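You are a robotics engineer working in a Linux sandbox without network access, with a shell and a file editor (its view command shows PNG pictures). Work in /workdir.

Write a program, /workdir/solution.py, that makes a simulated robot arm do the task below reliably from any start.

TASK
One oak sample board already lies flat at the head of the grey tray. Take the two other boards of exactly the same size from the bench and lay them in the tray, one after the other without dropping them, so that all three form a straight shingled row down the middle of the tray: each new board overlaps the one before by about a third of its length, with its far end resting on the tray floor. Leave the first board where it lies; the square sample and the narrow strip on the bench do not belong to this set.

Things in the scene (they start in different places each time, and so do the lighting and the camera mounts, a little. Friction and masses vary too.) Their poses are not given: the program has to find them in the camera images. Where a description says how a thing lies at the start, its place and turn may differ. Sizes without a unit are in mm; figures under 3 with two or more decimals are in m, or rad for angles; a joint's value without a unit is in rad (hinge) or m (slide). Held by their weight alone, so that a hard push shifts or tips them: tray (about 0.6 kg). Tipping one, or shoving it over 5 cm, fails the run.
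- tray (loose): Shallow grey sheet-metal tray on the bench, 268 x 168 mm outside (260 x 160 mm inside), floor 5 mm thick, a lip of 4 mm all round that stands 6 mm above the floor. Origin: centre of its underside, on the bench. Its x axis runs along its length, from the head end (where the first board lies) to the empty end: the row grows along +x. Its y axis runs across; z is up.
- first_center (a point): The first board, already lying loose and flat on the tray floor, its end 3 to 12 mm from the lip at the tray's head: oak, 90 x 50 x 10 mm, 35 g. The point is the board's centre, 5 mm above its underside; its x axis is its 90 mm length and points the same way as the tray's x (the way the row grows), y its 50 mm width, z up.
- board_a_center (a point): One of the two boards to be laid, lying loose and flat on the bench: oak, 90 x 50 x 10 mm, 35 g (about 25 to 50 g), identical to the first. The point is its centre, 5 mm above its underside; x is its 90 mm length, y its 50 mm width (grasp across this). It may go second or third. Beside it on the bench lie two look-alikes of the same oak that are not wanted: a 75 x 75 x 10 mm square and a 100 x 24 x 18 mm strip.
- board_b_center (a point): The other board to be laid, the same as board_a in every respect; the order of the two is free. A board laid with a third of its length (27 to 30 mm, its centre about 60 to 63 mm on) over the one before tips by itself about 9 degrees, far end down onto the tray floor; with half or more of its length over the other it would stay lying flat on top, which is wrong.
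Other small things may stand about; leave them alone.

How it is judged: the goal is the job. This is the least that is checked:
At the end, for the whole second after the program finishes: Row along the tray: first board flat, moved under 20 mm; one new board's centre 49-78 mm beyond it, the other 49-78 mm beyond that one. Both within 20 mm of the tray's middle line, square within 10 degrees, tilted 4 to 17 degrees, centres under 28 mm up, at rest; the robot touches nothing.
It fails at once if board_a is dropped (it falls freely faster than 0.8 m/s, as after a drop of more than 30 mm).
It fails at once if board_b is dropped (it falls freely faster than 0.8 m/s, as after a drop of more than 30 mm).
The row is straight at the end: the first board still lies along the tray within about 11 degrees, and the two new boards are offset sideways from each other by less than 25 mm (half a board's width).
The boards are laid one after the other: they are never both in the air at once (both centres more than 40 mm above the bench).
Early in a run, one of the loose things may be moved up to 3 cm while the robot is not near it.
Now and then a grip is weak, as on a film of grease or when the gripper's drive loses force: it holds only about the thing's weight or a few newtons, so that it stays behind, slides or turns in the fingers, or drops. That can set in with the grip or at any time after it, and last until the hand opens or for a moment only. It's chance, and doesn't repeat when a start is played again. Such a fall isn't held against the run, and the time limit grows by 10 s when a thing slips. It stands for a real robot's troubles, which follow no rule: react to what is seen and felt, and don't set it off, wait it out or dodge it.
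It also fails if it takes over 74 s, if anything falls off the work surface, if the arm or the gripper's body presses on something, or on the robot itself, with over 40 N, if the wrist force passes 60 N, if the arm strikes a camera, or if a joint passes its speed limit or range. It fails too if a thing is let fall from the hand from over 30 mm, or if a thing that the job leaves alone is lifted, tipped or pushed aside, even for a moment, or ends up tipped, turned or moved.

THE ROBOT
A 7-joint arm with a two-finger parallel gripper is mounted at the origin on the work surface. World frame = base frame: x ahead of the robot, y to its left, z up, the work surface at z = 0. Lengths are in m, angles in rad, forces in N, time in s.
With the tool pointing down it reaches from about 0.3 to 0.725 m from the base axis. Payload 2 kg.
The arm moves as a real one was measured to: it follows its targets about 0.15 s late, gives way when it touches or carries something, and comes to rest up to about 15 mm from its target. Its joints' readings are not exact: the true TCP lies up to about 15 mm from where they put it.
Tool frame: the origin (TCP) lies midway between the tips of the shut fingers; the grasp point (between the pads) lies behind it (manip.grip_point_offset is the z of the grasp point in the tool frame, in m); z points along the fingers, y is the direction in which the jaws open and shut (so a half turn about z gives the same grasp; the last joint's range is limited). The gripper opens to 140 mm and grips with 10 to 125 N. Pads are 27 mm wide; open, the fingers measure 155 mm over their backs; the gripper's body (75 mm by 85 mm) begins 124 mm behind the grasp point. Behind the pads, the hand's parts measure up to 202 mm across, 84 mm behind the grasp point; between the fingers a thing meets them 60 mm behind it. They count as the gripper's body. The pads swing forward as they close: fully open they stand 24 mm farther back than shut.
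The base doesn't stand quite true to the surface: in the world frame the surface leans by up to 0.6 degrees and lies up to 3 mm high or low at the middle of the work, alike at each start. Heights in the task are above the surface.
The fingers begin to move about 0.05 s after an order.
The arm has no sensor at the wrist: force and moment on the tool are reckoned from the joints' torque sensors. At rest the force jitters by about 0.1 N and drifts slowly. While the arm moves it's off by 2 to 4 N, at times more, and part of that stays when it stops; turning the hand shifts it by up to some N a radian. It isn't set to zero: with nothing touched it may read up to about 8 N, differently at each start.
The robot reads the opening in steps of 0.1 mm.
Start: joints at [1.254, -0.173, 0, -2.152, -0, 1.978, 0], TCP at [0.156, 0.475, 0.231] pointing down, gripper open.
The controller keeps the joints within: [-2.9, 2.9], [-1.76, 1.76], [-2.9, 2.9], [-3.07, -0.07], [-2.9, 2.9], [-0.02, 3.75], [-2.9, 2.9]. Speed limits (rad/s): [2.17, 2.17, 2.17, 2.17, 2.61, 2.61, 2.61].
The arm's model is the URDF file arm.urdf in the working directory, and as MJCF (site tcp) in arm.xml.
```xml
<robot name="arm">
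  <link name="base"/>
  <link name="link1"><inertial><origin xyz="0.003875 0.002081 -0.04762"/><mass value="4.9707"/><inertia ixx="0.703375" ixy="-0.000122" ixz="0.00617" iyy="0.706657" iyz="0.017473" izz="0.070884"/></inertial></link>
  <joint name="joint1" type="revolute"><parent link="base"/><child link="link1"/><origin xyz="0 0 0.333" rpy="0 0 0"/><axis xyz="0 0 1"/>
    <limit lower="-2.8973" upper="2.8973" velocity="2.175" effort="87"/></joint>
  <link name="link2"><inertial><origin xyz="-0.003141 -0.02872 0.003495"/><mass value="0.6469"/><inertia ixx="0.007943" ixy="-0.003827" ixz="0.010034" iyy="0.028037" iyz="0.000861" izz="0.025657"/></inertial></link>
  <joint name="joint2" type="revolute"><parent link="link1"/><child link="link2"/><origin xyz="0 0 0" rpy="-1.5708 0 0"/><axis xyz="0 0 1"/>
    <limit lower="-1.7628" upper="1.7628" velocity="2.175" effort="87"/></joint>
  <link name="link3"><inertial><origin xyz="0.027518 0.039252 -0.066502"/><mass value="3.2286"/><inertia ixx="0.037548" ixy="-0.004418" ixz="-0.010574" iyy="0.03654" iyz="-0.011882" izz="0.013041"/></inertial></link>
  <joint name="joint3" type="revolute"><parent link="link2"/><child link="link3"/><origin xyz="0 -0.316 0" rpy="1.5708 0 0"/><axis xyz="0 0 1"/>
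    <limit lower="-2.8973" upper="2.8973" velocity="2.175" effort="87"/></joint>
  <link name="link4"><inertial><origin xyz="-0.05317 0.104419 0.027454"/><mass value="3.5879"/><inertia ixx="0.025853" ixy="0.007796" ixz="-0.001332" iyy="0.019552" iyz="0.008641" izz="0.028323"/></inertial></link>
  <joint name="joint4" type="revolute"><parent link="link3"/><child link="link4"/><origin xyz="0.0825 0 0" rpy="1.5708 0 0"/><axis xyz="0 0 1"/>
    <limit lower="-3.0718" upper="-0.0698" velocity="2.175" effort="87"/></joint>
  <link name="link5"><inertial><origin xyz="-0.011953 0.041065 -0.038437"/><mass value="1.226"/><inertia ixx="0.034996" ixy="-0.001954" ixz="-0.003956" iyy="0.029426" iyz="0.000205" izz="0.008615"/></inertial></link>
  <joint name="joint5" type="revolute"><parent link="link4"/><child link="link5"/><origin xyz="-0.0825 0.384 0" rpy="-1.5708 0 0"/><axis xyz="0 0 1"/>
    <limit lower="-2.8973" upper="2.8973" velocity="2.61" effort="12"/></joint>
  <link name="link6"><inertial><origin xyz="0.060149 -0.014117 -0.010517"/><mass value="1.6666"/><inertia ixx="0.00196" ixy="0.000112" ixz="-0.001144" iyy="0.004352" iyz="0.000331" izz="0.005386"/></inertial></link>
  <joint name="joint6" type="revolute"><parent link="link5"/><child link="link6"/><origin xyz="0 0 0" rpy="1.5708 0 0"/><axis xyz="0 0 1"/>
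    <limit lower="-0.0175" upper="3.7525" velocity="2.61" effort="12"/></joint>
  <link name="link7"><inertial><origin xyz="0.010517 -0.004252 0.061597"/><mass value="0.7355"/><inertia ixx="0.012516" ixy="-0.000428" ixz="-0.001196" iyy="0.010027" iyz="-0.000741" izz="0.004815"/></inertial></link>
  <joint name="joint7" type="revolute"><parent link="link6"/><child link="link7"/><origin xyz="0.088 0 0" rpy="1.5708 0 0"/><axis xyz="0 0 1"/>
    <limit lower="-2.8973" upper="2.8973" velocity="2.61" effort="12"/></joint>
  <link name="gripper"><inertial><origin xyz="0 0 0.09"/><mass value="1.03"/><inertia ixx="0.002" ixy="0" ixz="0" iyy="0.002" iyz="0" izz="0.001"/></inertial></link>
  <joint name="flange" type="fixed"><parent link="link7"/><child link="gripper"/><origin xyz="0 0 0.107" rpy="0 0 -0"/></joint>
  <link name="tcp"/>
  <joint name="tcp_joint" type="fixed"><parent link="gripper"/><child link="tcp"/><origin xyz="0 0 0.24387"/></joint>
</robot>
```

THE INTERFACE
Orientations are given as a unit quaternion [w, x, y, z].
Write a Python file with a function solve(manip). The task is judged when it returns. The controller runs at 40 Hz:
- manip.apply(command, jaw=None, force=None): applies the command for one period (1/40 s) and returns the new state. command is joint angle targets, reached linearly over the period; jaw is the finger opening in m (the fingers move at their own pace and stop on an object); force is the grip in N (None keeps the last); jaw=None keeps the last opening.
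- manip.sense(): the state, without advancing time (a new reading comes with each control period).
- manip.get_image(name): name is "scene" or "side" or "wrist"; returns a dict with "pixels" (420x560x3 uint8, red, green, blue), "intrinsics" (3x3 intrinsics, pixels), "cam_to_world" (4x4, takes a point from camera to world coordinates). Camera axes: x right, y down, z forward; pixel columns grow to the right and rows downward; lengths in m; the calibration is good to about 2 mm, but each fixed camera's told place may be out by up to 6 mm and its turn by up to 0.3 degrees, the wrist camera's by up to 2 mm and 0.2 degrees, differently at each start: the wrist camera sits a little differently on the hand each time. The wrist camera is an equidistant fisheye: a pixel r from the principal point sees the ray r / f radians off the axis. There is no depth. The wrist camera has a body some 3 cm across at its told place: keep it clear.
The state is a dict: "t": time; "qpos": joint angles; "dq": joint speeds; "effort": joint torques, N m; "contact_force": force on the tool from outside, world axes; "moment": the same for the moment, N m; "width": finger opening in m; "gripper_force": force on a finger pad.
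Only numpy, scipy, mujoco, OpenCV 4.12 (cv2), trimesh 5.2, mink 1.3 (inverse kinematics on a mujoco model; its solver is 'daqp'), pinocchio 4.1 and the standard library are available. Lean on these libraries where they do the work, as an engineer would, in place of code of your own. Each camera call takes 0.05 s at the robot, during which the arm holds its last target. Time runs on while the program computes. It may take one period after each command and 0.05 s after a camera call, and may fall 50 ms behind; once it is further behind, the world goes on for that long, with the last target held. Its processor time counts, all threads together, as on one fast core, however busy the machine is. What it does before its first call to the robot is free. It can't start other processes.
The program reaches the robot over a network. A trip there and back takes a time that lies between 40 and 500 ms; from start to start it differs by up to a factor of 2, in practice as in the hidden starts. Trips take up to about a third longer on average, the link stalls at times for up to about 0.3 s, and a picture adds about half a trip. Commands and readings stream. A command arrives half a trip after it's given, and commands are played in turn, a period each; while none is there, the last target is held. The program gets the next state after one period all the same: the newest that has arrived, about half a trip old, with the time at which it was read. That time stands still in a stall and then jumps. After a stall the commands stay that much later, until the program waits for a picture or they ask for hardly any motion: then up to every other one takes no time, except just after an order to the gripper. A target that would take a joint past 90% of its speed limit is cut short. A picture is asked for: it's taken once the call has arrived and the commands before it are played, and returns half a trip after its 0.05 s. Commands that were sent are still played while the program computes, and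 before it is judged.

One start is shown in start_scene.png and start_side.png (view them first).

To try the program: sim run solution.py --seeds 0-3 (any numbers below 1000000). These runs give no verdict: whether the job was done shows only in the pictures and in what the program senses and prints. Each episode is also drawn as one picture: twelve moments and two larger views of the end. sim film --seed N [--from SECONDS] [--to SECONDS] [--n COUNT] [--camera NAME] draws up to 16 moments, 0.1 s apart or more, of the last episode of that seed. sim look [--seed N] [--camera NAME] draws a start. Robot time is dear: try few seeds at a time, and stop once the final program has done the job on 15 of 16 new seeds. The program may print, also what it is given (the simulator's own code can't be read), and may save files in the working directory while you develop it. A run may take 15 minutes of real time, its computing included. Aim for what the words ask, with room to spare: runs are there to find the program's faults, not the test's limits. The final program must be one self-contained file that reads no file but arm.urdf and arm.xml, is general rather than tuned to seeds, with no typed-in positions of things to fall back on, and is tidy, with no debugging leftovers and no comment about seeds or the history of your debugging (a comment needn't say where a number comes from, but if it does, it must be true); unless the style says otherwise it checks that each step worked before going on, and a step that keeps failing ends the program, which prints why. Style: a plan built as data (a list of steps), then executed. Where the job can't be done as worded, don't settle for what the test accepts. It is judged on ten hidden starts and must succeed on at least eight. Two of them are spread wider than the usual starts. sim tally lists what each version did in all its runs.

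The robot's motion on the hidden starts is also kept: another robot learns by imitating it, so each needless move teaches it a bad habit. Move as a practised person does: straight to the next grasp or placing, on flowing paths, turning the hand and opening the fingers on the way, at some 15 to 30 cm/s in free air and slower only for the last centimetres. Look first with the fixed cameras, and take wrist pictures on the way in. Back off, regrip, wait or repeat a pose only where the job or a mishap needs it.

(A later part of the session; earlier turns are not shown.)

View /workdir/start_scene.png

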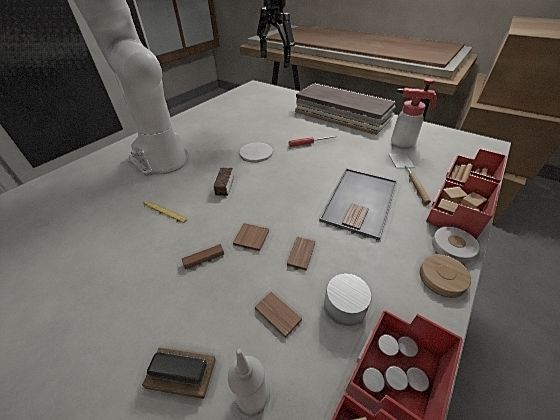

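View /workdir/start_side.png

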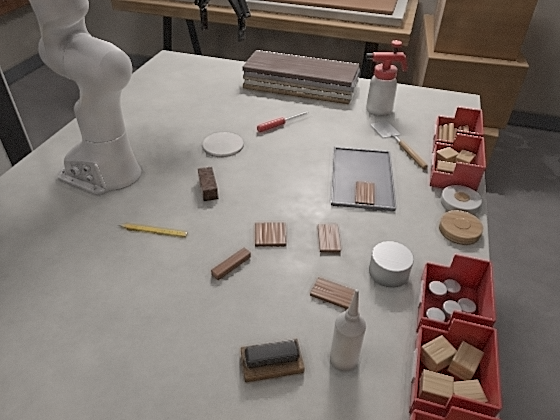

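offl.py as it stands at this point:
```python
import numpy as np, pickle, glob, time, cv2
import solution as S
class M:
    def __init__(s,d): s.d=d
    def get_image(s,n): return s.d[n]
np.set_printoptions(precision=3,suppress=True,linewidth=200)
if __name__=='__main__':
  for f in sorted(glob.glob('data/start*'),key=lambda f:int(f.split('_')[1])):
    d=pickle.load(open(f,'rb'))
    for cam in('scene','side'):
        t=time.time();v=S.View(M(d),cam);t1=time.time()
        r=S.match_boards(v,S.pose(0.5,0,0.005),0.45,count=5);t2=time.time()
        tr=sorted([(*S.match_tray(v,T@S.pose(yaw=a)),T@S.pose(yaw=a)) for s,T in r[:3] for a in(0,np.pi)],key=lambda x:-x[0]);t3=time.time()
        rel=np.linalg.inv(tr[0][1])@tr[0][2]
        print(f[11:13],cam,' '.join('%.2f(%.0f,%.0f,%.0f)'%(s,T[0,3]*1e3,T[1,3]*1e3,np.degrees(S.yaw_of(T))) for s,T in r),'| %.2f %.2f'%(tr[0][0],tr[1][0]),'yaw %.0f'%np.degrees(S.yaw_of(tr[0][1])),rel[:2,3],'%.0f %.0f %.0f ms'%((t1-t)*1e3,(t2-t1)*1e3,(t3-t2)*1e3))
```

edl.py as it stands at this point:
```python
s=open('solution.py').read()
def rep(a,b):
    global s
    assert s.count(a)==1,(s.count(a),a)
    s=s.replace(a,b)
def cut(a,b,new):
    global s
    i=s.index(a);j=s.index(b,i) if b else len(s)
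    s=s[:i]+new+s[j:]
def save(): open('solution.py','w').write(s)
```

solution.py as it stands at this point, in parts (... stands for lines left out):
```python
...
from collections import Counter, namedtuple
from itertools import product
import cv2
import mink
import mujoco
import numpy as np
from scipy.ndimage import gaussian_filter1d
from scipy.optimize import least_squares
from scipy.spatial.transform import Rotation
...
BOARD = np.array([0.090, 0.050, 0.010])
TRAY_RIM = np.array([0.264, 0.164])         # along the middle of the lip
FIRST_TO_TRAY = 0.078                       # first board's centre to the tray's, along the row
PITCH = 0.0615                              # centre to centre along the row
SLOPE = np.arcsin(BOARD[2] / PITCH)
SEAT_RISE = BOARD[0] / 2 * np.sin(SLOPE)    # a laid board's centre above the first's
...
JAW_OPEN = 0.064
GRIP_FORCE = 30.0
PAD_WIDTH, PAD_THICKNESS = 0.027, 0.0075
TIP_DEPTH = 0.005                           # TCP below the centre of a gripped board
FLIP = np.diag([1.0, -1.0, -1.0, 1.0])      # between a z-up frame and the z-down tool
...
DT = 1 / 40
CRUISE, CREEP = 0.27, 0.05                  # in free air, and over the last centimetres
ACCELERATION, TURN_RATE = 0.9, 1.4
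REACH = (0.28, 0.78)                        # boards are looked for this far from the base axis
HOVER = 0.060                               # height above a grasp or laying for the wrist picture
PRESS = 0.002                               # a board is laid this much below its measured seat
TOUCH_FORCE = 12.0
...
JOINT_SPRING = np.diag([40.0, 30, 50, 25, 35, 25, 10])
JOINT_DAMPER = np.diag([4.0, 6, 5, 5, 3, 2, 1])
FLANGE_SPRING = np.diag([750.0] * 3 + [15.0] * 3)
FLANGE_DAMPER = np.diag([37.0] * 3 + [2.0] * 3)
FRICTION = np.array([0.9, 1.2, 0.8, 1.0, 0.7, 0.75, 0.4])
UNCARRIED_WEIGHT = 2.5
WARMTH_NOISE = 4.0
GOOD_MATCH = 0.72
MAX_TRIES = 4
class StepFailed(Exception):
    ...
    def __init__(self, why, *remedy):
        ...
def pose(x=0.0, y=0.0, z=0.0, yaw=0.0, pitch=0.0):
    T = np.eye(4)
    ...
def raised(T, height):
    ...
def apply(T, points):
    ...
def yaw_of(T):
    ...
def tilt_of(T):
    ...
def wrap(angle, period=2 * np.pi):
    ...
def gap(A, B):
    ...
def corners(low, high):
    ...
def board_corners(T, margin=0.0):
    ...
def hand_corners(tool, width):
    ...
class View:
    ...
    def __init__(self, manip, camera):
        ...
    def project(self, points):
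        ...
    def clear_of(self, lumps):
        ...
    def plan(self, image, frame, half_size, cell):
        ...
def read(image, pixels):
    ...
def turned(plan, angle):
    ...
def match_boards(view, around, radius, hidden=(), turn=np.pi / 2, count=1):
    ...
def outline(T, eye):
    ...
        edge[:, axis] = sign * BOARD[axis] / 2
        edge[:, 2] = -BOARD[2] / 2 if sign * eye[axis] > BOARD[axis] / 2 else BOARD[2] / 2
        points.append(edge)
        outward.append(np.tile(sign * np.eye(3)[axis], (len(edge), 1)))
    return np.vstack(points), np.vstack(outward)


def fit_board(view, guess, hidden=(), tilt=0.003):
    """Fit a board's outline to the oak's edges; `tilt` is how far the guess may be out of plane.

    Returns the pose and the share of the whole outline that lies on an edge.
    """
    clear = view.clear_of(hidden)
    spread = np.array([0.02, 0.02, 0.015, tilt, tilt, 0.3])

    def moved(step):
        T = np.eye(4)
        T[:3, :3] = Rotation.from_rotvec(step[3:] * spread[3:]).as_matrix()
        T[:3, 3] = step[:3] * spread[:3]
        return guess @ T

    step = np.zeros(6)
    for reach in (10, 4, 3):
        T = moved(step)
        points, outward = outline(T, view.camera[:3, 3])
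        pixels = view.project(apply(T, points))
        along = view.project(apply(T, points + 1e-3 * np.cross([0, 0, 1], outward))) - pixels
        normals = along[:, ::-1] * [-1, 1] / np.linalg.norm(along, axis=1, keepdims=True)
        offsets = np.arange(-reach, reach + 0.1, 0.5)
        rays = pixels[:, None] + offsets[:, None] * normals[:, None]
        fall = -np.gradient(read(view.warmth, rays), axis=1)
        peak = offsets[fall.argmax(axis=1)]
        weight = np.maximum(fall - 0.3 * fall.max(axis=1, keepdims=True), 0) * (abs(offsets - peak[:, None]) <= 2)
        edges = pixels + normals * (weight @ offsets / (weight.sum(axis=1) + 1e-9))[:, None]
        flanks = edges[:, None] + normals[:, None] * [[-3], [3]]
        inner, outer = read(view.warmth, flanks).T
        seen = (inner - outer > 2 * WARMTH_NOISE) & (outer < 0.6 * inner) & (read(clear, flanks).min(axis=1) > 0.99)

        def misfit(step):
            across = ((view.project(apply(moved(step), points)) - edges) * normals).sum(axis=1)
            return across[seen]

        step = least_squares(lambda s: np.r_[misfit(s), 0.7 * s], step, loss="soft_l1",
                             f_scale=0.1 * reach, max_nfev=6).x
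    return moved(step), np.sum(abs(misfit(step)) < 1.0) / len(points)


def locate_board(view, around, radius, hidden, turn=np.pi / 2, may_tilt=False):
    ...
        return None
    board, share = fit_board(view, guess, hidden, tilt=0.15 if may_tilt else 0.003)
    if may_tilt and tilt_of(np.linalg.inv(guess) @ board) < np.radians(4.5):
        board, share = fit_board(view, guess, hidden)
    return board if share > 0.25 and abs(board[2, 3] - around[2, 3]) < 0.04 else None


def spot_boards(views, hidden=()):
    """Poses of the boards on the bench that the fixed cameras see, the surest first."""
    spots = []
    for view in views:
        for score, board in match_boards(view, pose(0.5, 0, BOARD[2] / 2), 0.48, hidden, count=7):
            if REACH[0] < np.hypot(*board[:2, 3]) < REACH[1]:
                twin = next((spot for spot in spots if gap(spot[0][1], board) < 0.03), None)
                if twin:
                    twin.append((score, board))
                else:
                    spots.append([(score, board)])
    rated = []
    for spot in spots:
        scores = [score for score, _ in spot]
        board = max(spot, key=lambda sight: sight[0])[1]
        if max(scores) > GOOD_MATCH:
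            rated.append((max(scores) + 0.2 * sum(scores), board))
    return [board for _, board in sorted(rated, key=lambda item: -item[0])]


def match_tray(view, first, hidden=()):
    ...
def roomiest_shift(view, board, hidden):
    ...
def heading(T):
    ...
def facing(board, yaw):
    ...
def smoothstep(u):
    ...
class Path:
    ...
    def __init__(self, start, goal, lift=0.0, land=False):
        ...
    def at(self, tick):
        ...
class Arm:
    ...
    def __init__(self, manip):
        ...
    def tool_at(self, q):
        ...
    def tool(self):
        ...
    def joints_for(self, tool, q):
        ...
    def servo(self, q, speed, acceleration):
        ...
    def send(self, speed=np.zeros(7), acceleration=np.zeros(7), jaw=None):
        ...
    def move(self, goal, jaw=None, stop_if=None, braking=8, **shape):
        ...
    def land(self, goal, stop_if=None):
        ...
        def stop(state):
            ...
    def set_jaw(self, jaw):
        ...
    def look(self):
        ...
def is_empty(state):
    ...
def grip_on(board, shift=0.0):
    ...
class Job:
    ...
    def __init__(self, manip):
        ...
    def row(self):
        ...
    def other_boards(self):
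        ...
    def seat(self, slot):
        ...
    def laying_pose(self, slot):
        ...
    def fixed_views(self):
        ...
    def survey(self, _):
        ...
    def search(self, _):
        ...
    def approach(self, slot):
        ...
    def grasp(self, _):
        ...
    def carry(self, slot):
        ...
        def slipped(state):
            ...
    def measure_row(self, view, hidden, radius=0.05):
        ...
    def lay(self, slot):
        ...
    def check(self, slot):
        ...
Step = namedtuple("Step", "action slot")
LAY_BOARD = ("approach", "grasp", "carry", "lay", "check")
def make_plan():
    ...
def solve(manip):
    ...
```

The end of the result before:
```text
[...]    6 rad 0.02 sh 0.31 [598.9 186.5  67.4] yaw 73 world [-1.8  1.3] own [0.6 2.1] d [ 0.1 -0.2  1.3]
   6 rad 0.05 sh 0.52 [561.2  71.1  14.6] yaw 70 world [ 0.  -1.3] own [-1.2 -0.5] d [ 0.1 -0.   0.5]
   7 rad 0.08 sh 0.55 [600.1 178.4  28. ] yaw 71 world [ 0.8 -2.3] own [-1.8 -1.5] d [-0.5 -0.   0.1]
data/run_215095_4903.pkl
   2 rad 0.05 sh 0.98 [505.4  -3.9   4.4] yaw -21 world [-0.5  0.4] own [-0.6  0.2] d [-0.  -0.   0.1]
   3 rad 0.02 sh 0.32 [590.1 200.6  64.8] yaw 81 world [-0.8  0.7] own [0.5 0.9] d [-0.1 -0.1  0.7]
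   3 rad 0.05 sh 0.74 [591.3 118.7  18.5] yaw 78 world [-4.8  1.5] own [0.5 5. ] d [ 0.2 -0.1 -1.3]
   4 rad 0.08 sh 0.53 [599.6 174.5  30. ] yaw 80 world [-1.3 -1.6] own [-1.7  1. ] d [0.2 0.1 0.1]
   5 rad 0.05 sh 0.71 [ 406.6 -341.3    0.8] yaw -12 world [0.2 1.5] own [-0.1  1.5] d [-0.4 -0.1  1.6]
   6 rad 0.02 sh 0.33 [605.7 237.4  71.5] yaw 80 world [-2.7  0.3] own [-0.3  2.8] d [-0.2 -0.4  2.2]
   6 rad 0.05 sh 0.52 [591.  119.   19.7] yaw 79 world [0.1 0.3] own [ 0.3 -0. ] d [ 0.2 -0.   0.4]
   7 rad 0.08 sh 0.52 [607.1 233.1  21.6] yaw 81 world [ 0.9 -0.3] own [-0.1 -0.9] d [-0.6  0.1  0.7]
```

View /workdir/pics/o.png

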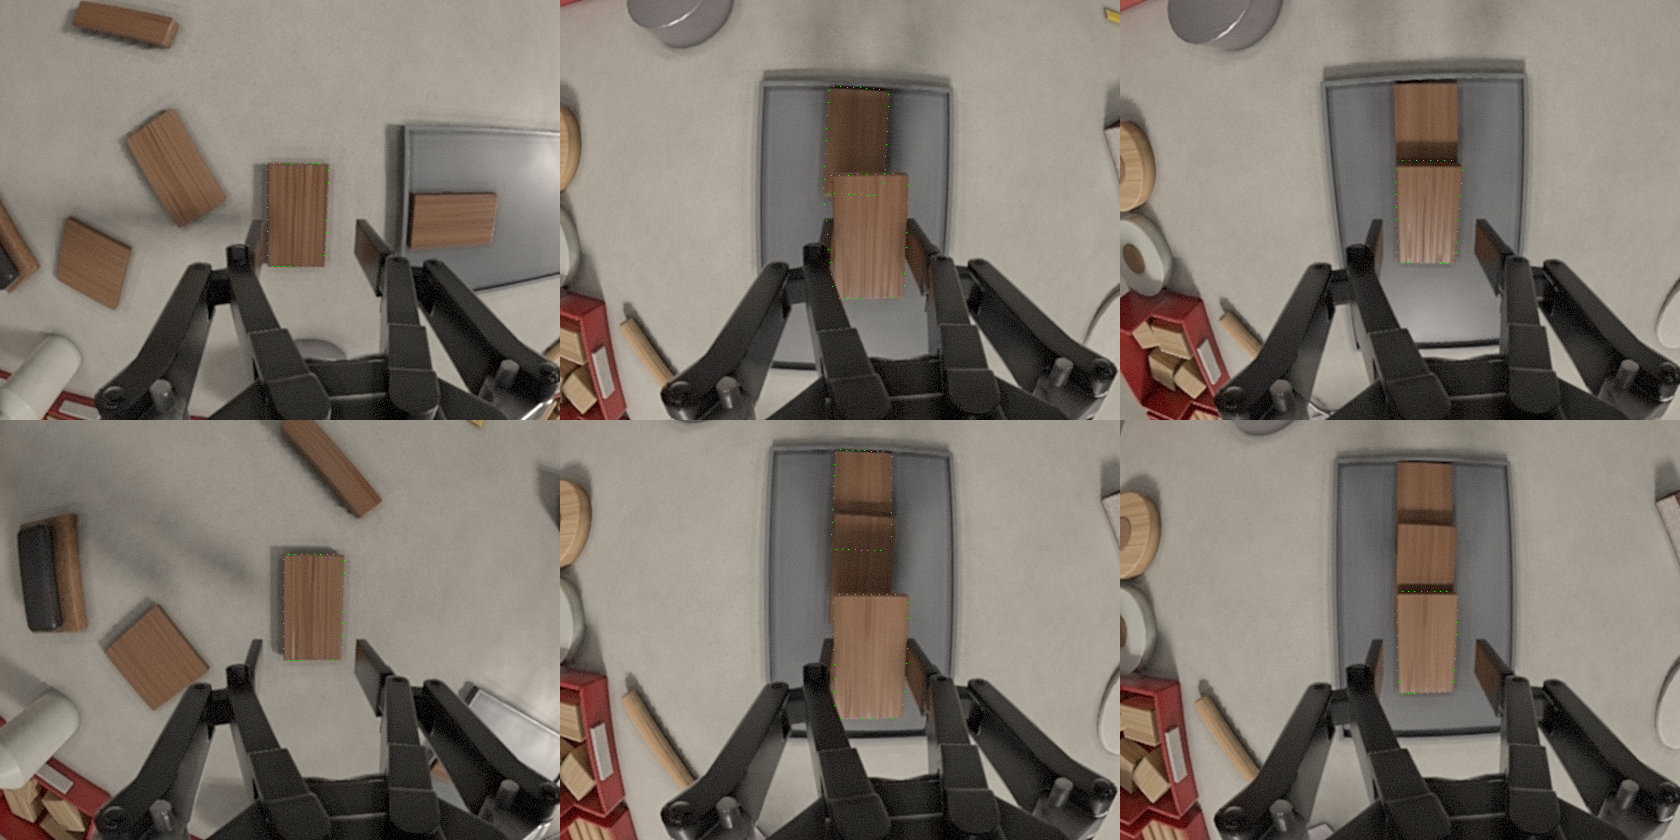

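```bash
cd /workdir; cat > o6.py <<'E'
from offl import *
np.set_printoptions(precision=2)
def prof(v,img,T):
    pts,out=S.outline(T,v.camera[:3,3]);px=v.project(S.apply(T,pts));n=v.project(S.apply(T,pts+1e-3*out))-px;n/=np.linalg.norm(n,axis=1,keepdims=True)
    o=np.arange(-5,5.1,1);return S.read(img,px[:,None]+o[:,None]*n[:,None]).reshape(4,24,-1).mean(1)
for f in sorted(glob.glob('data/run*')):
  L=pickle.load(open(f,'rb'))
  for j,ar,a,kw,r in L['ev']:
    if j in(2,5):
      im=L['ims'][j][2];v=S.View(M({'wrist':im}),'wrist');F,sh=S.fit_board(v,r,a[1])
      if sh<.95: continue
      res=[]
      rgb=im['pixels'].astype('f4');w=np.median(rgb.reshape(-1,3),0);rgb/=w/w.mean()
      lin=(rgb/150)**2.2*150/1.5
      for name,img in(('gam',v.warmth),('lin',cv2.GaussianBlur(lin[...,0]-lin[...,2],(0,0),.7))):
        v.warmth=img;o=[]
        for dl,dw in((0,0),):
          F,sh=S.fit_board(v,r,a[1]);G,_=S.fit_board(v,r,a[1],.15)
          p=prof(v,img,F);g=-np.diff(p,axis=1);g=np.maximum(g-.2*g.max(1,keepdims=True),0);c=g@np.arange(-4.5,5)/g.sum(1)
          res.append('%s z%.1f z%.1f t%.1f %s'%(name,F[2,3]*1e3,G[2,3]*1e3,np.degrees(S.tilt_of(G)),c))
      print(*res)
      if j==2: print(prof(v,rgb[...,0].copy(),r).round(),prof(v,rgb[...,0]-rgb[...,2],r).round(),sep='\n')
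E
python o6.py
```

```text
gam z4.6 z5.7 t1.7 [-0.29 -0.16  0.22 -0.  ] lin z4.9 z4.5 t1.3 [ 0.72 -0.69 -0.02  0.32]
[[114. 114. 112. 107. 103. 106. 118. 126. 128. 128. 131.]
 [112. 112. 110. 106. 107. 119. 134. 139. 137. 136. 139.]
 [110. 107. 107. 108. 113. 122. 128. 130. 128. 127. 131.]
 [107. 106. 104.  98.  89.  80.  75.  72.  72.  71.  72.]]
[[39. 38. 36. 31. 26. 18. 11.  5.  3.  1.  1.]
 [44. 43. 41. 36. 29. 20. 11.  5.  2.  0. -1.]
 [43. 42. 41. 38. 32. 24. 16.  9.  5.  3.  2.]
 [40. 38. 36. 33. 28. 22. 16. 11.  7.  5.  4.]]
gam z7.7 z8.3 t1.9 [-0.22 -0.15 -0.28  0.05] lin z6.9 z6.7 t1.1 [ 0.24 -0.33  0.14 -0.2 ]
gam z4.9 z5.7 t1.8 [-0.38 -0.07 -0.01  0.11] lin z3.9 z3.8 t0.6 [ 0.45 -0.42  0.5  -0.57]
gam z1.6 z3.6 t2.6 [-0.46 -0.03  0.38  0.2 ] lin z0.0 z1.9 t2.4 [ 0.17 -0.31  0.31 -0.16]
gam z4.3 z4.5 t0.6 [ 0.15 -0.06 -0.14  0.14] lin z4.9 z6.3 t1.9 [ 0.17 -0.72 -0.25 -0.4 ]
[[106. 106. 105.  98.  82.  69.  64.  65.  72.  90. 113.]
 [107. 107. 105. 101. 103. 118. 136. 140. 138. 137. 140.]
 [ 91.  87.  85.  81.  75.  69.  67.  67.  67.  67.  74.]
 [111. 111. 107. 103. 110. 124. 135. 138. 136. 135. 138.]]
[[40. 39. 37. 33. 28. 21. 14.  9.  5.  2.  0.]
 [41. 41. 39. 35. 29. 20. 11.  5.  2.  1.  0.]
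 [36. 35. 33. 30. 25. 18. 12.  7.  4.  3.  2.]
 [41. 40. 39. 36. 30. 22. 14.  8.  4.  2.  1.]]
```

```bash
cd /workdir; cat > ed.py <<'E'
from edl import *
cut("def fit_board(","def spot_boards",'''def steepest(slope, offsets):
    """Where each row of `slope` peaks, to a fraction of a step."""
    near_peak = abs(offsets - offsets[slope.argmax(axis=1), None]) <= 2
    weight = np.maximum(slope - 0.3 * slope.max(axis=1, keepdims=True), 0) * near_peak
    return weight @ offsets / (weight.sum(axis=1) + 1e-9)


def fit_board(view, guess, hidden=(), beneath=(), tilt=0.003):
    """Fit a board's outline to the picture; `tilt` is how far the guess may be out of plane.

    An edge is a fall in warmth, or, at an end seen against a board `beneath`, a step in shade.
    Returns the pose and the share of the whole outline that lies on an edge.
    """
    clear, bare = view.clear_of(hidden), view.clear_of(beneath)
    spread = np.array([0.02, 0.02, 0.015, tilt, tilt, 0.3])

    def moved(step):
        T = np.eye(4)
        T[:3, :3] = Rotation.from_rotvec(step[3:] * spread[3:]).as_matrix()
        T[:3, 3] = step[:3] * spread[:3]
        return guess @ T

    step = np.zeros(6)
    for reach in (10, 6, 3):
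        T = moved(step)
        points, outward = outline(T, view.camera[:3, 3])
        pixels = view.project(apply(T, points))
        along = view.project(apply(T, points + 1e-3 * np.cross([0, 0, 1], outward))) - pixels
        normals = along[:, ::-1] * [-1, 1] / np.linalg.norm(along, axis=1, keepdims=True)

        def across(image, offsets):
            return read(image, pixels[:, None] + offsets[..., None] * normals[:, None])

        offsets = np.arange(-reach, reach + 0.1, 0.5)
        warm_edge = steepest(-np.gradient(across(view.warmth, offsets), axis=1), offsets)
        flanks = warm_edge[:, None] + [-3, 3]
        inner, outer = across(view.warmth, flanks).T
        on_bare = across(bare, flanks).min(axis=1) > 0.99
        warm = on_bare & (inner - outer > 2 * WARMTH_NOISE) & (outer < 0.6 * inner)
        shade_step = abs(np.gradient(across(view.shade, offsets), axis=1))
        shaded = ~on_bare & (outward[:, 0] != 0) & (shade_step.max(axis=1) > 0.008)
        edge = np.where(warm, warm_edge, steepest(shade_step, offsets))
        seen = (warm | shaded) & (across(clear, edge[:, None] + [-3, 3]).min(axis=1) > 0.99)

        def misfit(step):
            return (((view.project(apply(moved(step), points)) - pixels) * normals).sum(axis=1) - edge)[seen]

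        step = least_squares(lambda s: np.r_[misfit(s), 0.7 * s], step, loss="soft_l1",
                             f_scale=0.1 * reach, max_nfev=8).x
    return moved(step), np.sum(abs(misfit(step)) < 1.0) / len(points)


def locate_board(view, around, radius, hidden, beneath=(), turn=np.pi / 2, may_tilt=False):
    """The pose of the board near `around` in a wrist picture, or None if there is none."""
    score, guess = match_boards(view, around, radius, [*hidden, *beneath], turn)[0]
    if score < GOOD_MATCH:
        return None
    board, share = fit_board(view, guess, hidden, beneath)
    if may_tilt:
        tilted, tilted_share = fit_board(view, guess, hidden, beneath, tilt=0.15)
        if tilt_of(np.linalg.inv(guess) @ tilted) > np.radians(5) and tilted_share > share + 0.05:
            board, share = tilted, tilted_share
    return board if share > 0.25 and abs(board[2, 3] - around[2, 3]) < 0.04 else None


''')
save()
E
python ed.py
cat > o5.py <<'E'
from offl import *
np.set_printoptions(precision=1)
for f in sorted(glob.glob('data/run*')):
  L=pickle.load(open(f,'rb'));print(f)
  for j,ar,a,kw,r in L['ev']:
    if r is None or a[0] not in(.02,.08): continue
    v=S.View(M({'wrist':L['ims'][j][2]}),'wrist');h,b=a[1][:5],a[1][5:]
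    g=S.match_boards(v,ar,a[0],a[1],0. if a[0]==.02 else 1.57)[0][1]
    o=[]
    for t in(.003,.15):
      F,sh=S.fit_board(v,g,h,b,t);rel=np.linalg.inv(ar)@F
      o+=['sh %.2f'%sh,rel[:3,3]*1e3,np.degrees(S.Rotation.from_matrix(rel[:3,:3]).as_rotvec())]
    print('  ',j,'held' if a[0]==.02 else 'laid',*o)
E
python o5.py
```

```text
data/run_214994_3946.pkl
   3 held sh 0.46 [ 3.4 -0.6 -8.5] [-0.   0.   0.4] sh 0.46 [ 2.9 -1.  -6.2] [-0.8  1.9  0.7]
   4 laid sh 0.77 [-0.   1.5 -8.4] [ 0.   0.  -0.2] sh 0.81 [-1.5  1.1 -1. ] [0.2 6.6 0.1]
   6 held sh 0.50 [ 3.7 -0.4 -4.1] [-0.   0.   0.4] sh 0.50 [ 3.1 -1.  -0.9] [0.4 3.2 0.7]
   7 laid sh 0.73 [ 0.1  1.3 -9.4] [0.  0.  0.3] sh 0.82 [-1.9  1.   0.7] [0.6 8.3 0.3]
data/run_215094_4904.pkl
   3 held sh 0.51 [ 3.   1.  -4.3] [0.  0.  0.9] sh 0.51 [-1.2 -2.3 12.9] [ 3.2 12.6  2.8]
   4 laid sh 0.88 [ 5.7 -0.8  1.2] [ 0.   5.2 -2.6] sh 0.88 [ 4.4 -0.8  3.9] [-0.   6.8 -2.6]
   6 held sh 0.50 [ 3.9  1.1 -3.6] [0.  0.  0.2] sh 0.52 [ 3.4  0.6 -1.3] [0.9 2.5 0.5]
   7 laid sh 0.81 [-1.1  0.3 -3.5] [ 0.   0.  -0.4] sh 0.81 [-2.6  0.   3.9] [ 0.5  6.5 -0.2]
data/run_215095_4900.pkl
   3 held sh 0.49 [-0.8  0.6 -0.4] [-0.  -0.   0.2] sh 0.47 [-3.  -1.6 10.6] [2.9 9.4 1.7]
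   4 laid sh 0.77 [-3.1  0.4 -2.5] [ 0.   0.  -0.6] sh 0.80 [-4.2 -0.   4.4] [ 0.7  6.9 -0.2]
   6 held sh 0.46 [ 4.4  1.6 -5.7] [-0.  0.  0.] sh 0.47 [ 3.6  1.  -2. ] [-0.   3.2  0.6]
   7 laid sh 0.68 [ 0.2  0.3 -6.3] [ 0.   0.  -0.1] sh 0.82 [-1.8 -0.3  3.8] [-0.1  8.1  0. ]
data/run_215095_4901.pkl
   3 held sh 0.45 [ 0.5  0.6 -4.6] [-0.   0.   1.3] sh 0.45 [ 0.3  0.4 -3.1] [0.2 1.7 1.5]
   4 laid sh 0.66 [-1.2 -0.7 -4.1] [0.  0.  0.5] sh 0.83 [-3.1 -1.   5.8] [0.4 8.6 0.6]
   6 held sh 0.47 [ 2.   1.1 -6.4] [-0.   0.   0.2] sh 0.47 [ 1.5  0.6 -3.8] [0.6 2.5 0.6]
   7 laid sh 0.68 [-0.9 -0.5 -3.5] [0. 0. 0.] sh 0.82 [-2.9 -1.1  6.7] [0.5 8.6 0. ]
data/run_215095_4903.pkl
   3 held sh 0.40 [-0.7  1.2 -1.9] [-0.   0.  -0.3] sh 0.40 [-0.8  1.  -0.8] [ 0.1  1.3 -0.1]
   4 laid sh 0.64 [-0.6 -0.2 -7.8] [0.  0.  0.3] sh 0.79 [-3.2 -0.5  5.3] [ 0.  10.3  0. ]
   6 held sh 0.43 [-0.1  1.4 -3.2] [-0.  0. -0.] sh 0.43 [-0.5  1.  -1. ] [-0.1  2.3  0.1]
   7 laid sh 0.75 [-0.6 -0.3 -7.8] [0.  0.  0.3] sh 0.73 [-1.4 -0.3 -3.2] [-0.7  4.4  0. ]
```

```bash
cd /workdir; cat > o7.py <<'E'
from offl import *
def prof(v,img,T):
    pts,out=S.outline(T,v.camera[:3,3]);px=v.project(S.apply(T,pts));n=v.project(S.apply(T,pts+1e-3*out))-px;n/=np.linalg.norm(n,axis=1,keepdims=True)
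    o=np.arange(-7,7.1,1);return S.read(img,px[:,None]+o[:,None]*n[:,None]).reshape(4,24,-1)[:,10:20].mean(1)
t=[]
for f in sorted(glob.glob('data/run*'))[:4]:
  L=pickle.load(open(f,'rb'))
  for j,ar,a,kw,r in L['ev']:
    if j==4:
      im=L['ims'][j][2];v=S.View(M({'wrist':im}),'wrist');rgb=im['pixels'].astype('f4')
      print(f,prof(v,rgb[...,1].copy(),r).round(),prof(v,v.warmth,r).round(),sep='\n')
      p=cv2.resize(im['pixels'][70:290,250:360,::-1],None,fx=4,fy=4,interpolation=cv2.INTER_CUBIC)
      for x in v.project(S.apply(r,S.outline(r,v.camera[:3,3])[0]))[::2]: cv2.circle(p,(int((x[0]-250+.5)*4),int((x[1]-70+.5)*4)),1,(0,255,0),-1)
      t.append(p)
cv2.imwrite('pics/o.png',np.hstack(t))
E
python o7.py
```

View /workdir/pics/o.png

```text
data/run_214994_3946.pkl
[[92. 92. 92. 89. 78. 66. 63. 67. 69. 70. 73. 76. 78. 79. 80.]
 [90. 90. 91. 91. 93. 93. 90. 86. 82. 83. 84. 88. 92. 94. 97.]
 [93. 90. 89. 88. 92. 99. 99. 93. 85. 79. 79. 84. 88. 91. 93.]
 [89. 88. 91. 91. 89. 81. 68. 51. 41. 40. 40. 44. 48. 49. 49.]]
[[51. 50. 49. 47. 45. 44. 43. 42. 42. 42. 43. 44. 45. 46. 46.]
 [52. 52. 51. 50. 47. 41. 33. 23. 13.  5. -1. -4. -5. -6. -6.]
 [51. 51. 50. 49. 46. 41. 33. 23. 14.  6.  1. -3. -4. -5. -5.]
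 [50. 50. 49. 47. 44. 39. 32. 25. 18. 12.  7.  5.  3.  3.  2.]]
data/run_215094_4904.pkl
[[ 85.  62.  39.  33.  34.  31.  27.  26.  28.  29.  36.  39.  40.  43.  44.]
 [126. 126. 126. 126. 128. 130. 128. 119. 109. 105. 107. 110. 115. 118. 120.]
 [119. 120. 121. 124. 117. 102.  89.  86.  88.  92.  93.  96.  99. 102. 104.]
 [112. 106. 101. 102. 102.  98.  95.  90.  90.  91.  93.  95.  98. 103. 104.]]
[[38. 37. 35. 32. 29. 27. 25. 24. 23. 24. 24. 25. 26. 26. 26.]
 [26. 25. 25. 24. 22. 19. 14.  9.  4. -0. -3. -5. -6. -7. -7.]
 [32. 32. 31. 30. 28. 25. 20. 12.  5. -1. -4. -6. -6. -7. -7.]
 [32. 33. 34. 33. 30. 27. 21. 14.  7.  1. -3. -5. -6. -7. -7.]]
data/run_215095_4900.pkl
[[ 93.  91.  83.  70.  55.  43.  34.  35.  35.  39.  45.  48.  48.  49.  49.]
 [113. 113. 113. 114. 115. 116. 113. 102.  94.  92.  95.  99. 104. 107. 109.]
 [ 93.  97. 100. 102.  99.  85.  62.  43.  39.  47.  59.  75.  89.  96.  99.]
 [105. 103. 103. 104. 103. 104. 100.  92.  87.  88.  90.  93.  95.  97.  99.]]
[[48. 46. 44. 41. 37. 34. 32. 30. 30. 30. 31. 32. 32. 33. 34.]
 [45. 45. 44. 43. 40. 35. 28. 20. 12.  4. -1. -4. -5. -6. -6.]
 [50. 50. 49. 47. 43. 38. 30. 21. 12.  5. -0. -4. -5. -6. -6.]
 [47. 47. 47. 46. 43. 37. 29. 20. 11.  3. -2. -4. -5. -6. -6.]]
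data/run_215095_4901.pkl
[[ 92.  91.  83.  68.  53.  44.  39.  39.  40.  42.  46.  49.  50.  50.  50.]
 [109. 110. 110. 110. 111. 114. 112. 104.  98.  97. 101. 104. 108. 112. 112.]
 [ 96.  94.  97. 102. 106.  96.  72.  47.  41.  48.  61.  78.  91.  96.  99.]
 [ 97.  99.  97.  99. 102. 103.  99.  96.  93.  94.  95.  96.  99. 103. 103.]]
[[46. 43. 39. 36. 32. 29. 26. 25. 24. 24. 25. 25. 26. 26. 27.]
 [38. 38. 38. 36. 34. 29. 22. 15.  7.  1. -4. -6. -7. -8. -8.]
 [44. 44. 43. 40. 36. 30. 24. 17. 10.  3. -1. -5. -7. -8. -8.]
 [44. 44. 44. 43. 40. 35. 27. 19. 10.  2. -3. -5. -7. -8. -8.]]
```

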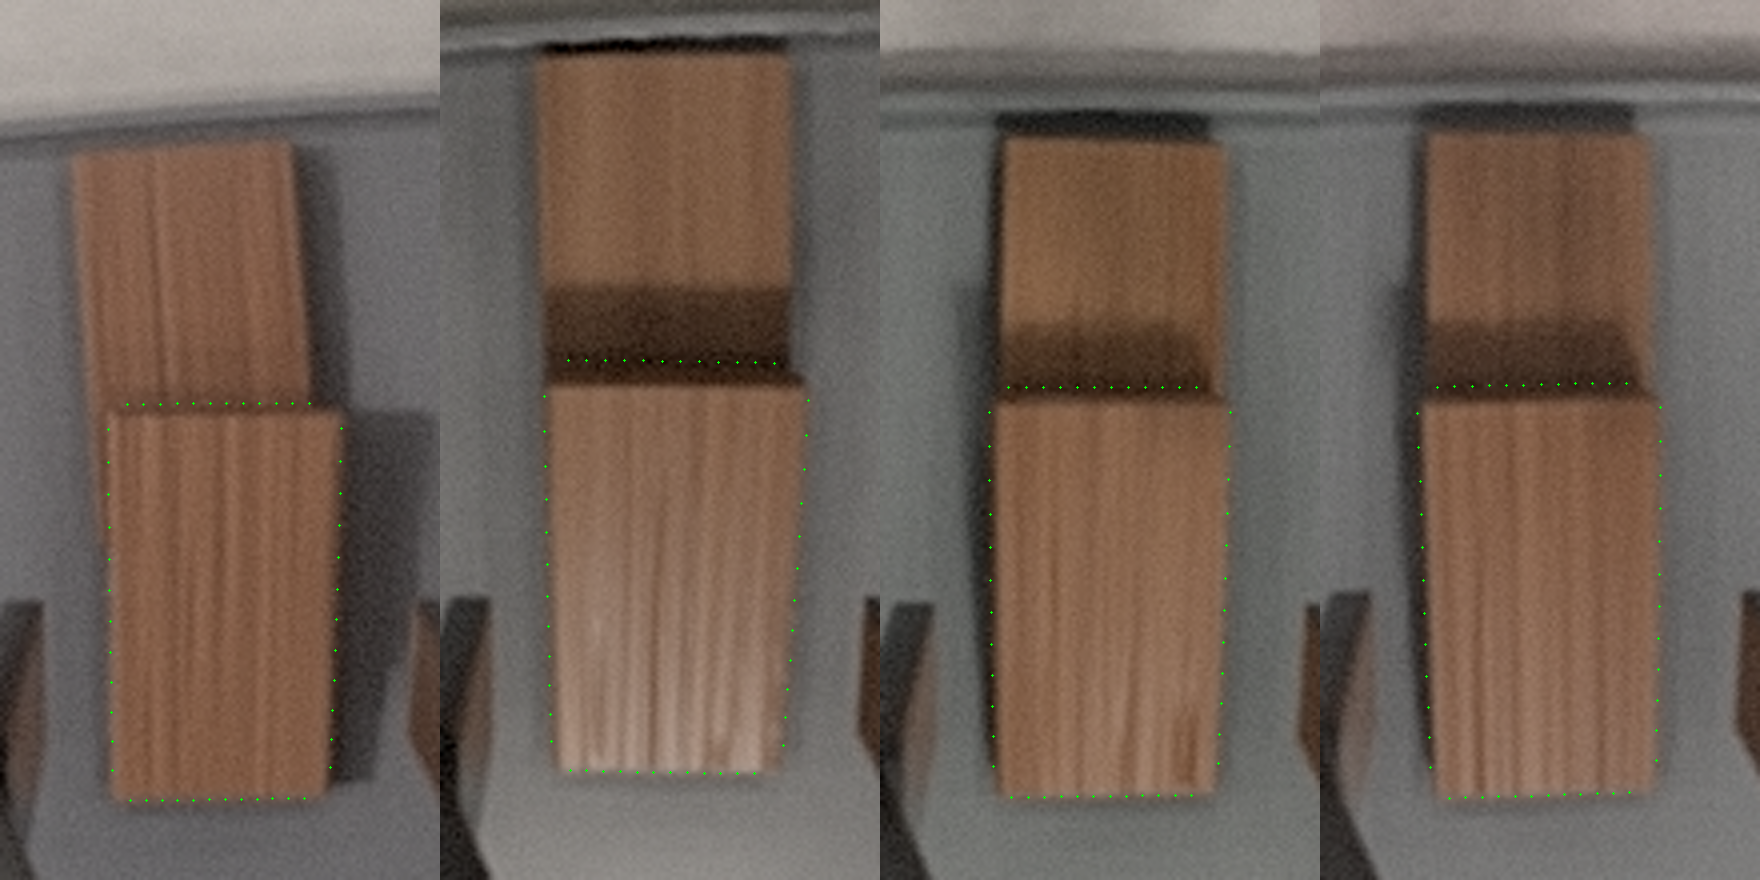

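```bash
cd /workdir; cat > o8.py <<'E'
from offl import *
from scipy.optimize import least_squares
np.set_printoptions(precision=1)
def ref(v,T,hidden,tilt):
    clear=v.clear_of(hidden);guess=T
    spread=np.array([.02,.02,.015,tilt,tilt,.3])
    def moved(step):
        T=np.eye(4);T[:3,:3]=S.Rotation.from_rotvec(step[3:]*spread[3:]).as_matrix();T[:3,3]=step[:3]*spread[:3];return guess@T
    step=np.zeros(6)
    for reach in (4,2.5):
        T=moved(step);pts,out=S.outline(T,v.camera[:3,3]);pts[:,2]=.005
        px=v.project(S.apply(T,pts));al=v.project(S.apply(T,pts+1e-3*np.cross([0,0,1],out)))-px;n=al[:,::-1]*[-1,1]/np.linalg.norm(al,axis=1,keepdims=True)
        o=np.arange(-reach,reach+.1,.5);ac=lambda im,o:S.read(im,px[:,None]+o[...,None]*n[:,None])
        g=abs(np.gradient(ac(np.exp(v.shade),o),axis=1));e=S.steepest(g,o)
        seen=(g.max(1)>1.5)&(ac(clear,e[:,None]+[-3,3]).min(1)>.99)
        mf=lambda s:(((v.project(S.apply(moved(s),pts))-px)*n).sum(1)-e)[seen]
        step=least_squares(lambda s:np.r_[mf(s),.7*s],step,loss='soft_l1',f_scale=.3).x
    return moved(step),np.sum(abs(mf(step))<1)/96
for f in sorted(glob.glob('data/run*')):
  L=pickle.load(open(f,'rb'));print(f)
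  for j,ar,a,kw,r in L['ev']:
    if r is None: continue
    v=S.View(M({'wrist':L['ims'][j][2]}),'wrist');h=a[1][:5]
    kind={.02:'held ',.08:'laid '}.get(a[0],'bench' if j in(2,5) else 'first')
    if kind=='first':h=a[1]
    if kind in('held ','laid '): r=S.fit_board(v,S.match_boards(v,ar,a[0],a[1],0. if a[0]==.02 else 1.57)[0][1],h,a[1][5:])[0]
    o=[]
    for t in(.003,.15):
      F,sh=ref(v,r,h,t);rel=np.linalg.inv(ar)@F
      o+=['| sh %.2f z %.1f'%(sh,F[2,3]*1e3),rel[:3,3]*1e3,np.degrees(S.Rotation.from_matrix(rel[:3,:3]).as_rotvec())[:2]]
    print('  ',j,kind,'z %.1f'%(r[2,3]*1e3),*o)
E
python o8.py
```

```text
data/run_214994_3946.pkl
   2 bench z 4.5 | sh 0.84 z 3.8 [ 2.5 -0.6 -1.2] [ 0.1 -5. ] | sh 0.97 z 0.1 [ 3.3 -0.7 -4.9] [ -3.3 -11.5]
   3 held  z 57.7 | sh 0.39 z 45.5 [  3.8  -0.  -20.8] [-0. -0.] | sh 0.42 z 58.9 [ 2.9 -1.6 -7.4] [-15.8  -6.5]
   3 first z 18.7 | sh 0.56 z 17.7 [-5.4 -5.4  7.7] [0. 0.] | sh 0.55 z 17.5 [-5.6 -5.3  7.5] [ 3.1 -1. ]
   4 laid  z 17.7 | sh 0.89 z 22.5 [-2.   0.9 -3.9] [-0.  0.] | sh 0.91 z 27.7 [-2.   0.2  1.3] [-7.2 -3.7]
   5 bench z 8.0 | sh 0.77 z 6.4 [ -7.4 -30.4   1.4] [-0. -0.] | sh 0.77 z 5.3 [ -7.1 -30.5   0.3] [-0.7 -1.8]
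   6 held  z 70.3 | sh 0.41 z 73.0 [ 1.9 -0.9 -1.6] [-0. -0.] | sh 0.40 z 71.6 [ 2.5 -0.8 -2.9] [-0.3 -2.3]
   6 first z 20.3 | sh 0.47 z 13.8 [-7.6  0.6 -4.9] [-0.  0.] | sh 0.43 z 25.6 [ 0.4 -0.4  6.9] [-16.9  10.8]
   7 laid  z 18.4 | sh 0.94 z 23.0 [-1.9  1.1 -5. ] [0.  0.2] | sh 0.94 z 25.1 [-2.5  1.  -2.9] [1.1 1.9]
data/run_215094_4904.pkl
   2 bench z 5.9 | sh 0.75 z 10.4 [ 0.7 -7.8  5.4] [-0.  -0.2] | sh 0.81 z 4.3 [ 2.2 -7.2 -0.7] [-3.  -6.3]
   3 held  z 62.1 | sh 0.46 z 66.7 [0.9 0.7 0. ] [0. 0.] | sh 0.43 z 65.3 [ 1.2  1.  -1.4] [ 1.  -0.5]
   3 first z 15.6 | sh 0.50 z 48.4 [-2.6 -6.6 38.4] [ 0. -0.] | sh 0.50 z 44.7 [-9.3 -6.7 34.7] [ -1.6 -20.2]
   4 laid  z 23.2 | sh 0.84 z 14.7 [ 7.5 -0.2 -7.2] [-0.2 -2.3] | sh 0.89 z 11.9 [ 8.9 -0.3 -9.8] [ 0.1 -3.9]
   5 bench z 7.6 | sh 0.95 z 5.3 [-22.9   6.6   0.3] [-0.  -0.1] | sh 0.96 z 4.6 [-22.8   6.6  -0.4] [-2.4 -1.8]
   6 held  z 67.9 | sh 0.46 z 70.9 [ 2.2 -0.1 -0.8] [-0.  0.] | sh 0.52 z 74.7 [ 1.2 -0.9  2.9] [-8.   1.8]
   6 first z 17.0 | sh 0.47 z 31.7 [ 6.3 -0.3 16. ] [0. 0.] | sh 0.40 z 27.7 [ 5.4 -0.7 12. ] [3.7 4.2]
   7 laid  z 21.1 | sh 1.00 z 21.6 [-2.1  0.5 -3.1] [-0. -0.] | sh 1.00 z 20.7 [-1.9  0.4 -4. ] [-1.7 -1. ]
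data/run_215095_4900.pkl
   2 bench z 3.9 | sh 0.82 z 3.0 [24.2 -4.4 -2. ] [-0.  -0.1] | sh 0.82 z 1.4 [24.8 -4.3 -3.6] [-0.9 -1.4]
   3 held  z 66.3 | sh 0.40 z 65.6 [-1.4  0.1 -1.2] [-0.  -0.1] | sh 0.47 z 67.6 [-1.8 -0.5  0.7] [-8.3 -0.6]
   3 first z 16.2 | sh 0.53 z 4.8 [-13.9  -4.9  -5.2] [-0.  0.] | sh 0.56 z 7.7 [-19.   -5.2  -2.3] [  0.4 -20.8]
   4 laid  z 21.6 | sh 0.92 z 21.0 [-3.3  0.8 -3.1] [-0. -0.] | sh 0.92 z 20.2 [-3.1  0.7 -3.9] [-3.  -1.4]
   5 bench z 4.9 | sh 0.81 z 2.9 [-10.1   6.7  -2.1] [-0.  -0.1] | sh 0.84 z 0.9 [-9.8  6.9 -4.1] [-3.  -3.2]
   6 held  z 66.8 | sh 0.51 z 68.6 [ 2.8  1.4 -4.1] [0. 0.] | sh 0.53 z 67.7 [ 3.1  1.6 -5. ] [ 1.4 -0.5]
   6 first z 17.7 | sh 0.44 z 10.0 [-3.4  0.6 -6.2] [0. 0.] | sh 0.43 z 2.5 [-14.    0.7 -13.7] [-1.5 54.2]
   7 laid  z 18.8 | sh 0.78 z 28.6 [-1.5  0.3  3.4] [-0.  -3.6] | sh 0.91 z 26.4 [-0.9 -0.4  1.2] [-8.3 -6.6]
data/run_215095_4901.pkl
   2 bench z 3.9 | sh 0.60 z 9.4 [  1.2 -13.1   4.4] [-0. -0.] | sh 0.68 z 3.9 [  2.6 -12.8  -1.1] [-5. -6.]
   3 held  z 60.3 | sh 0.42 z 62.2 [-0.7  0.6 -2.9] [-0.  0.] | sh 0.42 z 63.4 [-1.1  0.3 -1.7] [-4.1  0.6]
   3 first z 13.9 | sh 0.44 z 19.7 [ -8.6 -18.5   9.7] [ 0. -0.] | sh 0.55 z 30.0 [ -8.3 -17.8  20. ] [  3.8 -12.6]
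   4 laid  z 17.4 | sh 0.89 z 20.0 [-2.4 -0.3 -1.7] [0. 0.] | sh 0.85 z 18.9 [-2.1 -0.2 -2.7] [ 1.6 -0.9]
   5 bench z 1.7 | sh 0.96 z 1.3 [ 9.4 13.3 -3.7] [0.  0.1] | sh 0.96 z 21.7 [ 3.4  9.4 16.7] [ 3.4 10.7]
   6 held  z 64.2 | sh 0.45 z 67.7 [ 0.3  0.4 -3.2] [-0.  0.] | sh 0.45 z 68.5 [ 0.1  0.1 -2.4] [-3.3  0.2]
   6 first z 14.6 | sh 0.47 z 31.2 [ 6.9  1.  17.3] [-0. -0.] | sh 0.49 z 33.5 [ 6.3  0.9 19.6] [ 1.1 -5.5]
   7 laid  z 18.5 | sh 0.98 z 21.0 [-2.1 -0.2 -1.2] [-0.  0.] | sh 0.98 z 20.9 [-2.1 -0.3 -1.3] [-1.5 -0.2]
data/run_215095_4903.pkl
   2 bench z 4.4 | sh 0.93 z 4.8 [ 3.4 -1.6 -0.2] [-0. -0.] | sh 0.92 z 2.1 [ 4.1 -1.3 -2.9] [-0.2 -2.4]
   3 held  z 64.7 | sh 0.35 z 65.5 [-2.3  1.1 -1.4] [-0. -0.] | sh 0.40 z 67.5 [-2.8  0.7  0.5] [-6.4  0.5]
   3 first z 18.5 | sh 0.68 z 17.4 [-19.4 -11.4   7.4] [0. 0.] | sh 0.71 z 22.2 [-17.3 -10.9  12.2] [12.   3.1]
   4 laid  z 18.2 | sh 0.96 z 22.2 [-2.1  0.1 -4. ] [-0.  0.] | sh 0.91 z 24.0 [-2.5 -0.2 -2.2] [-3.6  0.8]
   5 bench z 0.8 | sh 0.57 z 1.7 [ 20.8 -15.   -3.3] [-0. -0.] | sh 0.60 z -2.0 [ 22.1 -14.8  -7. ] [-1.3 -2.7]
   6 held  z 72.0 | sh 0.45 z 76.8 [-2.6  1.   1.3] [-0. -0.] | sh 0.48 z 79.0 [-2.8  0.5  3.4] [-8.2 -0.6]
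   6 first z 19.7 | sh 0.48 z 16.1 [-2.3  0.4 -2.5] [ 0. -0.] | sh 0.46 z 17.7 [-2.5  0.4 -0.9] [ 4.6 -4.2]
   7 laid  z 19.4 | sh 0.96 z 23.4 [-2.3  0.2 -4. ] [0.  0.1] | sh 0.97 z 26.1 [-2.9 -0.  -1.4] [-0.5  2.2]
```

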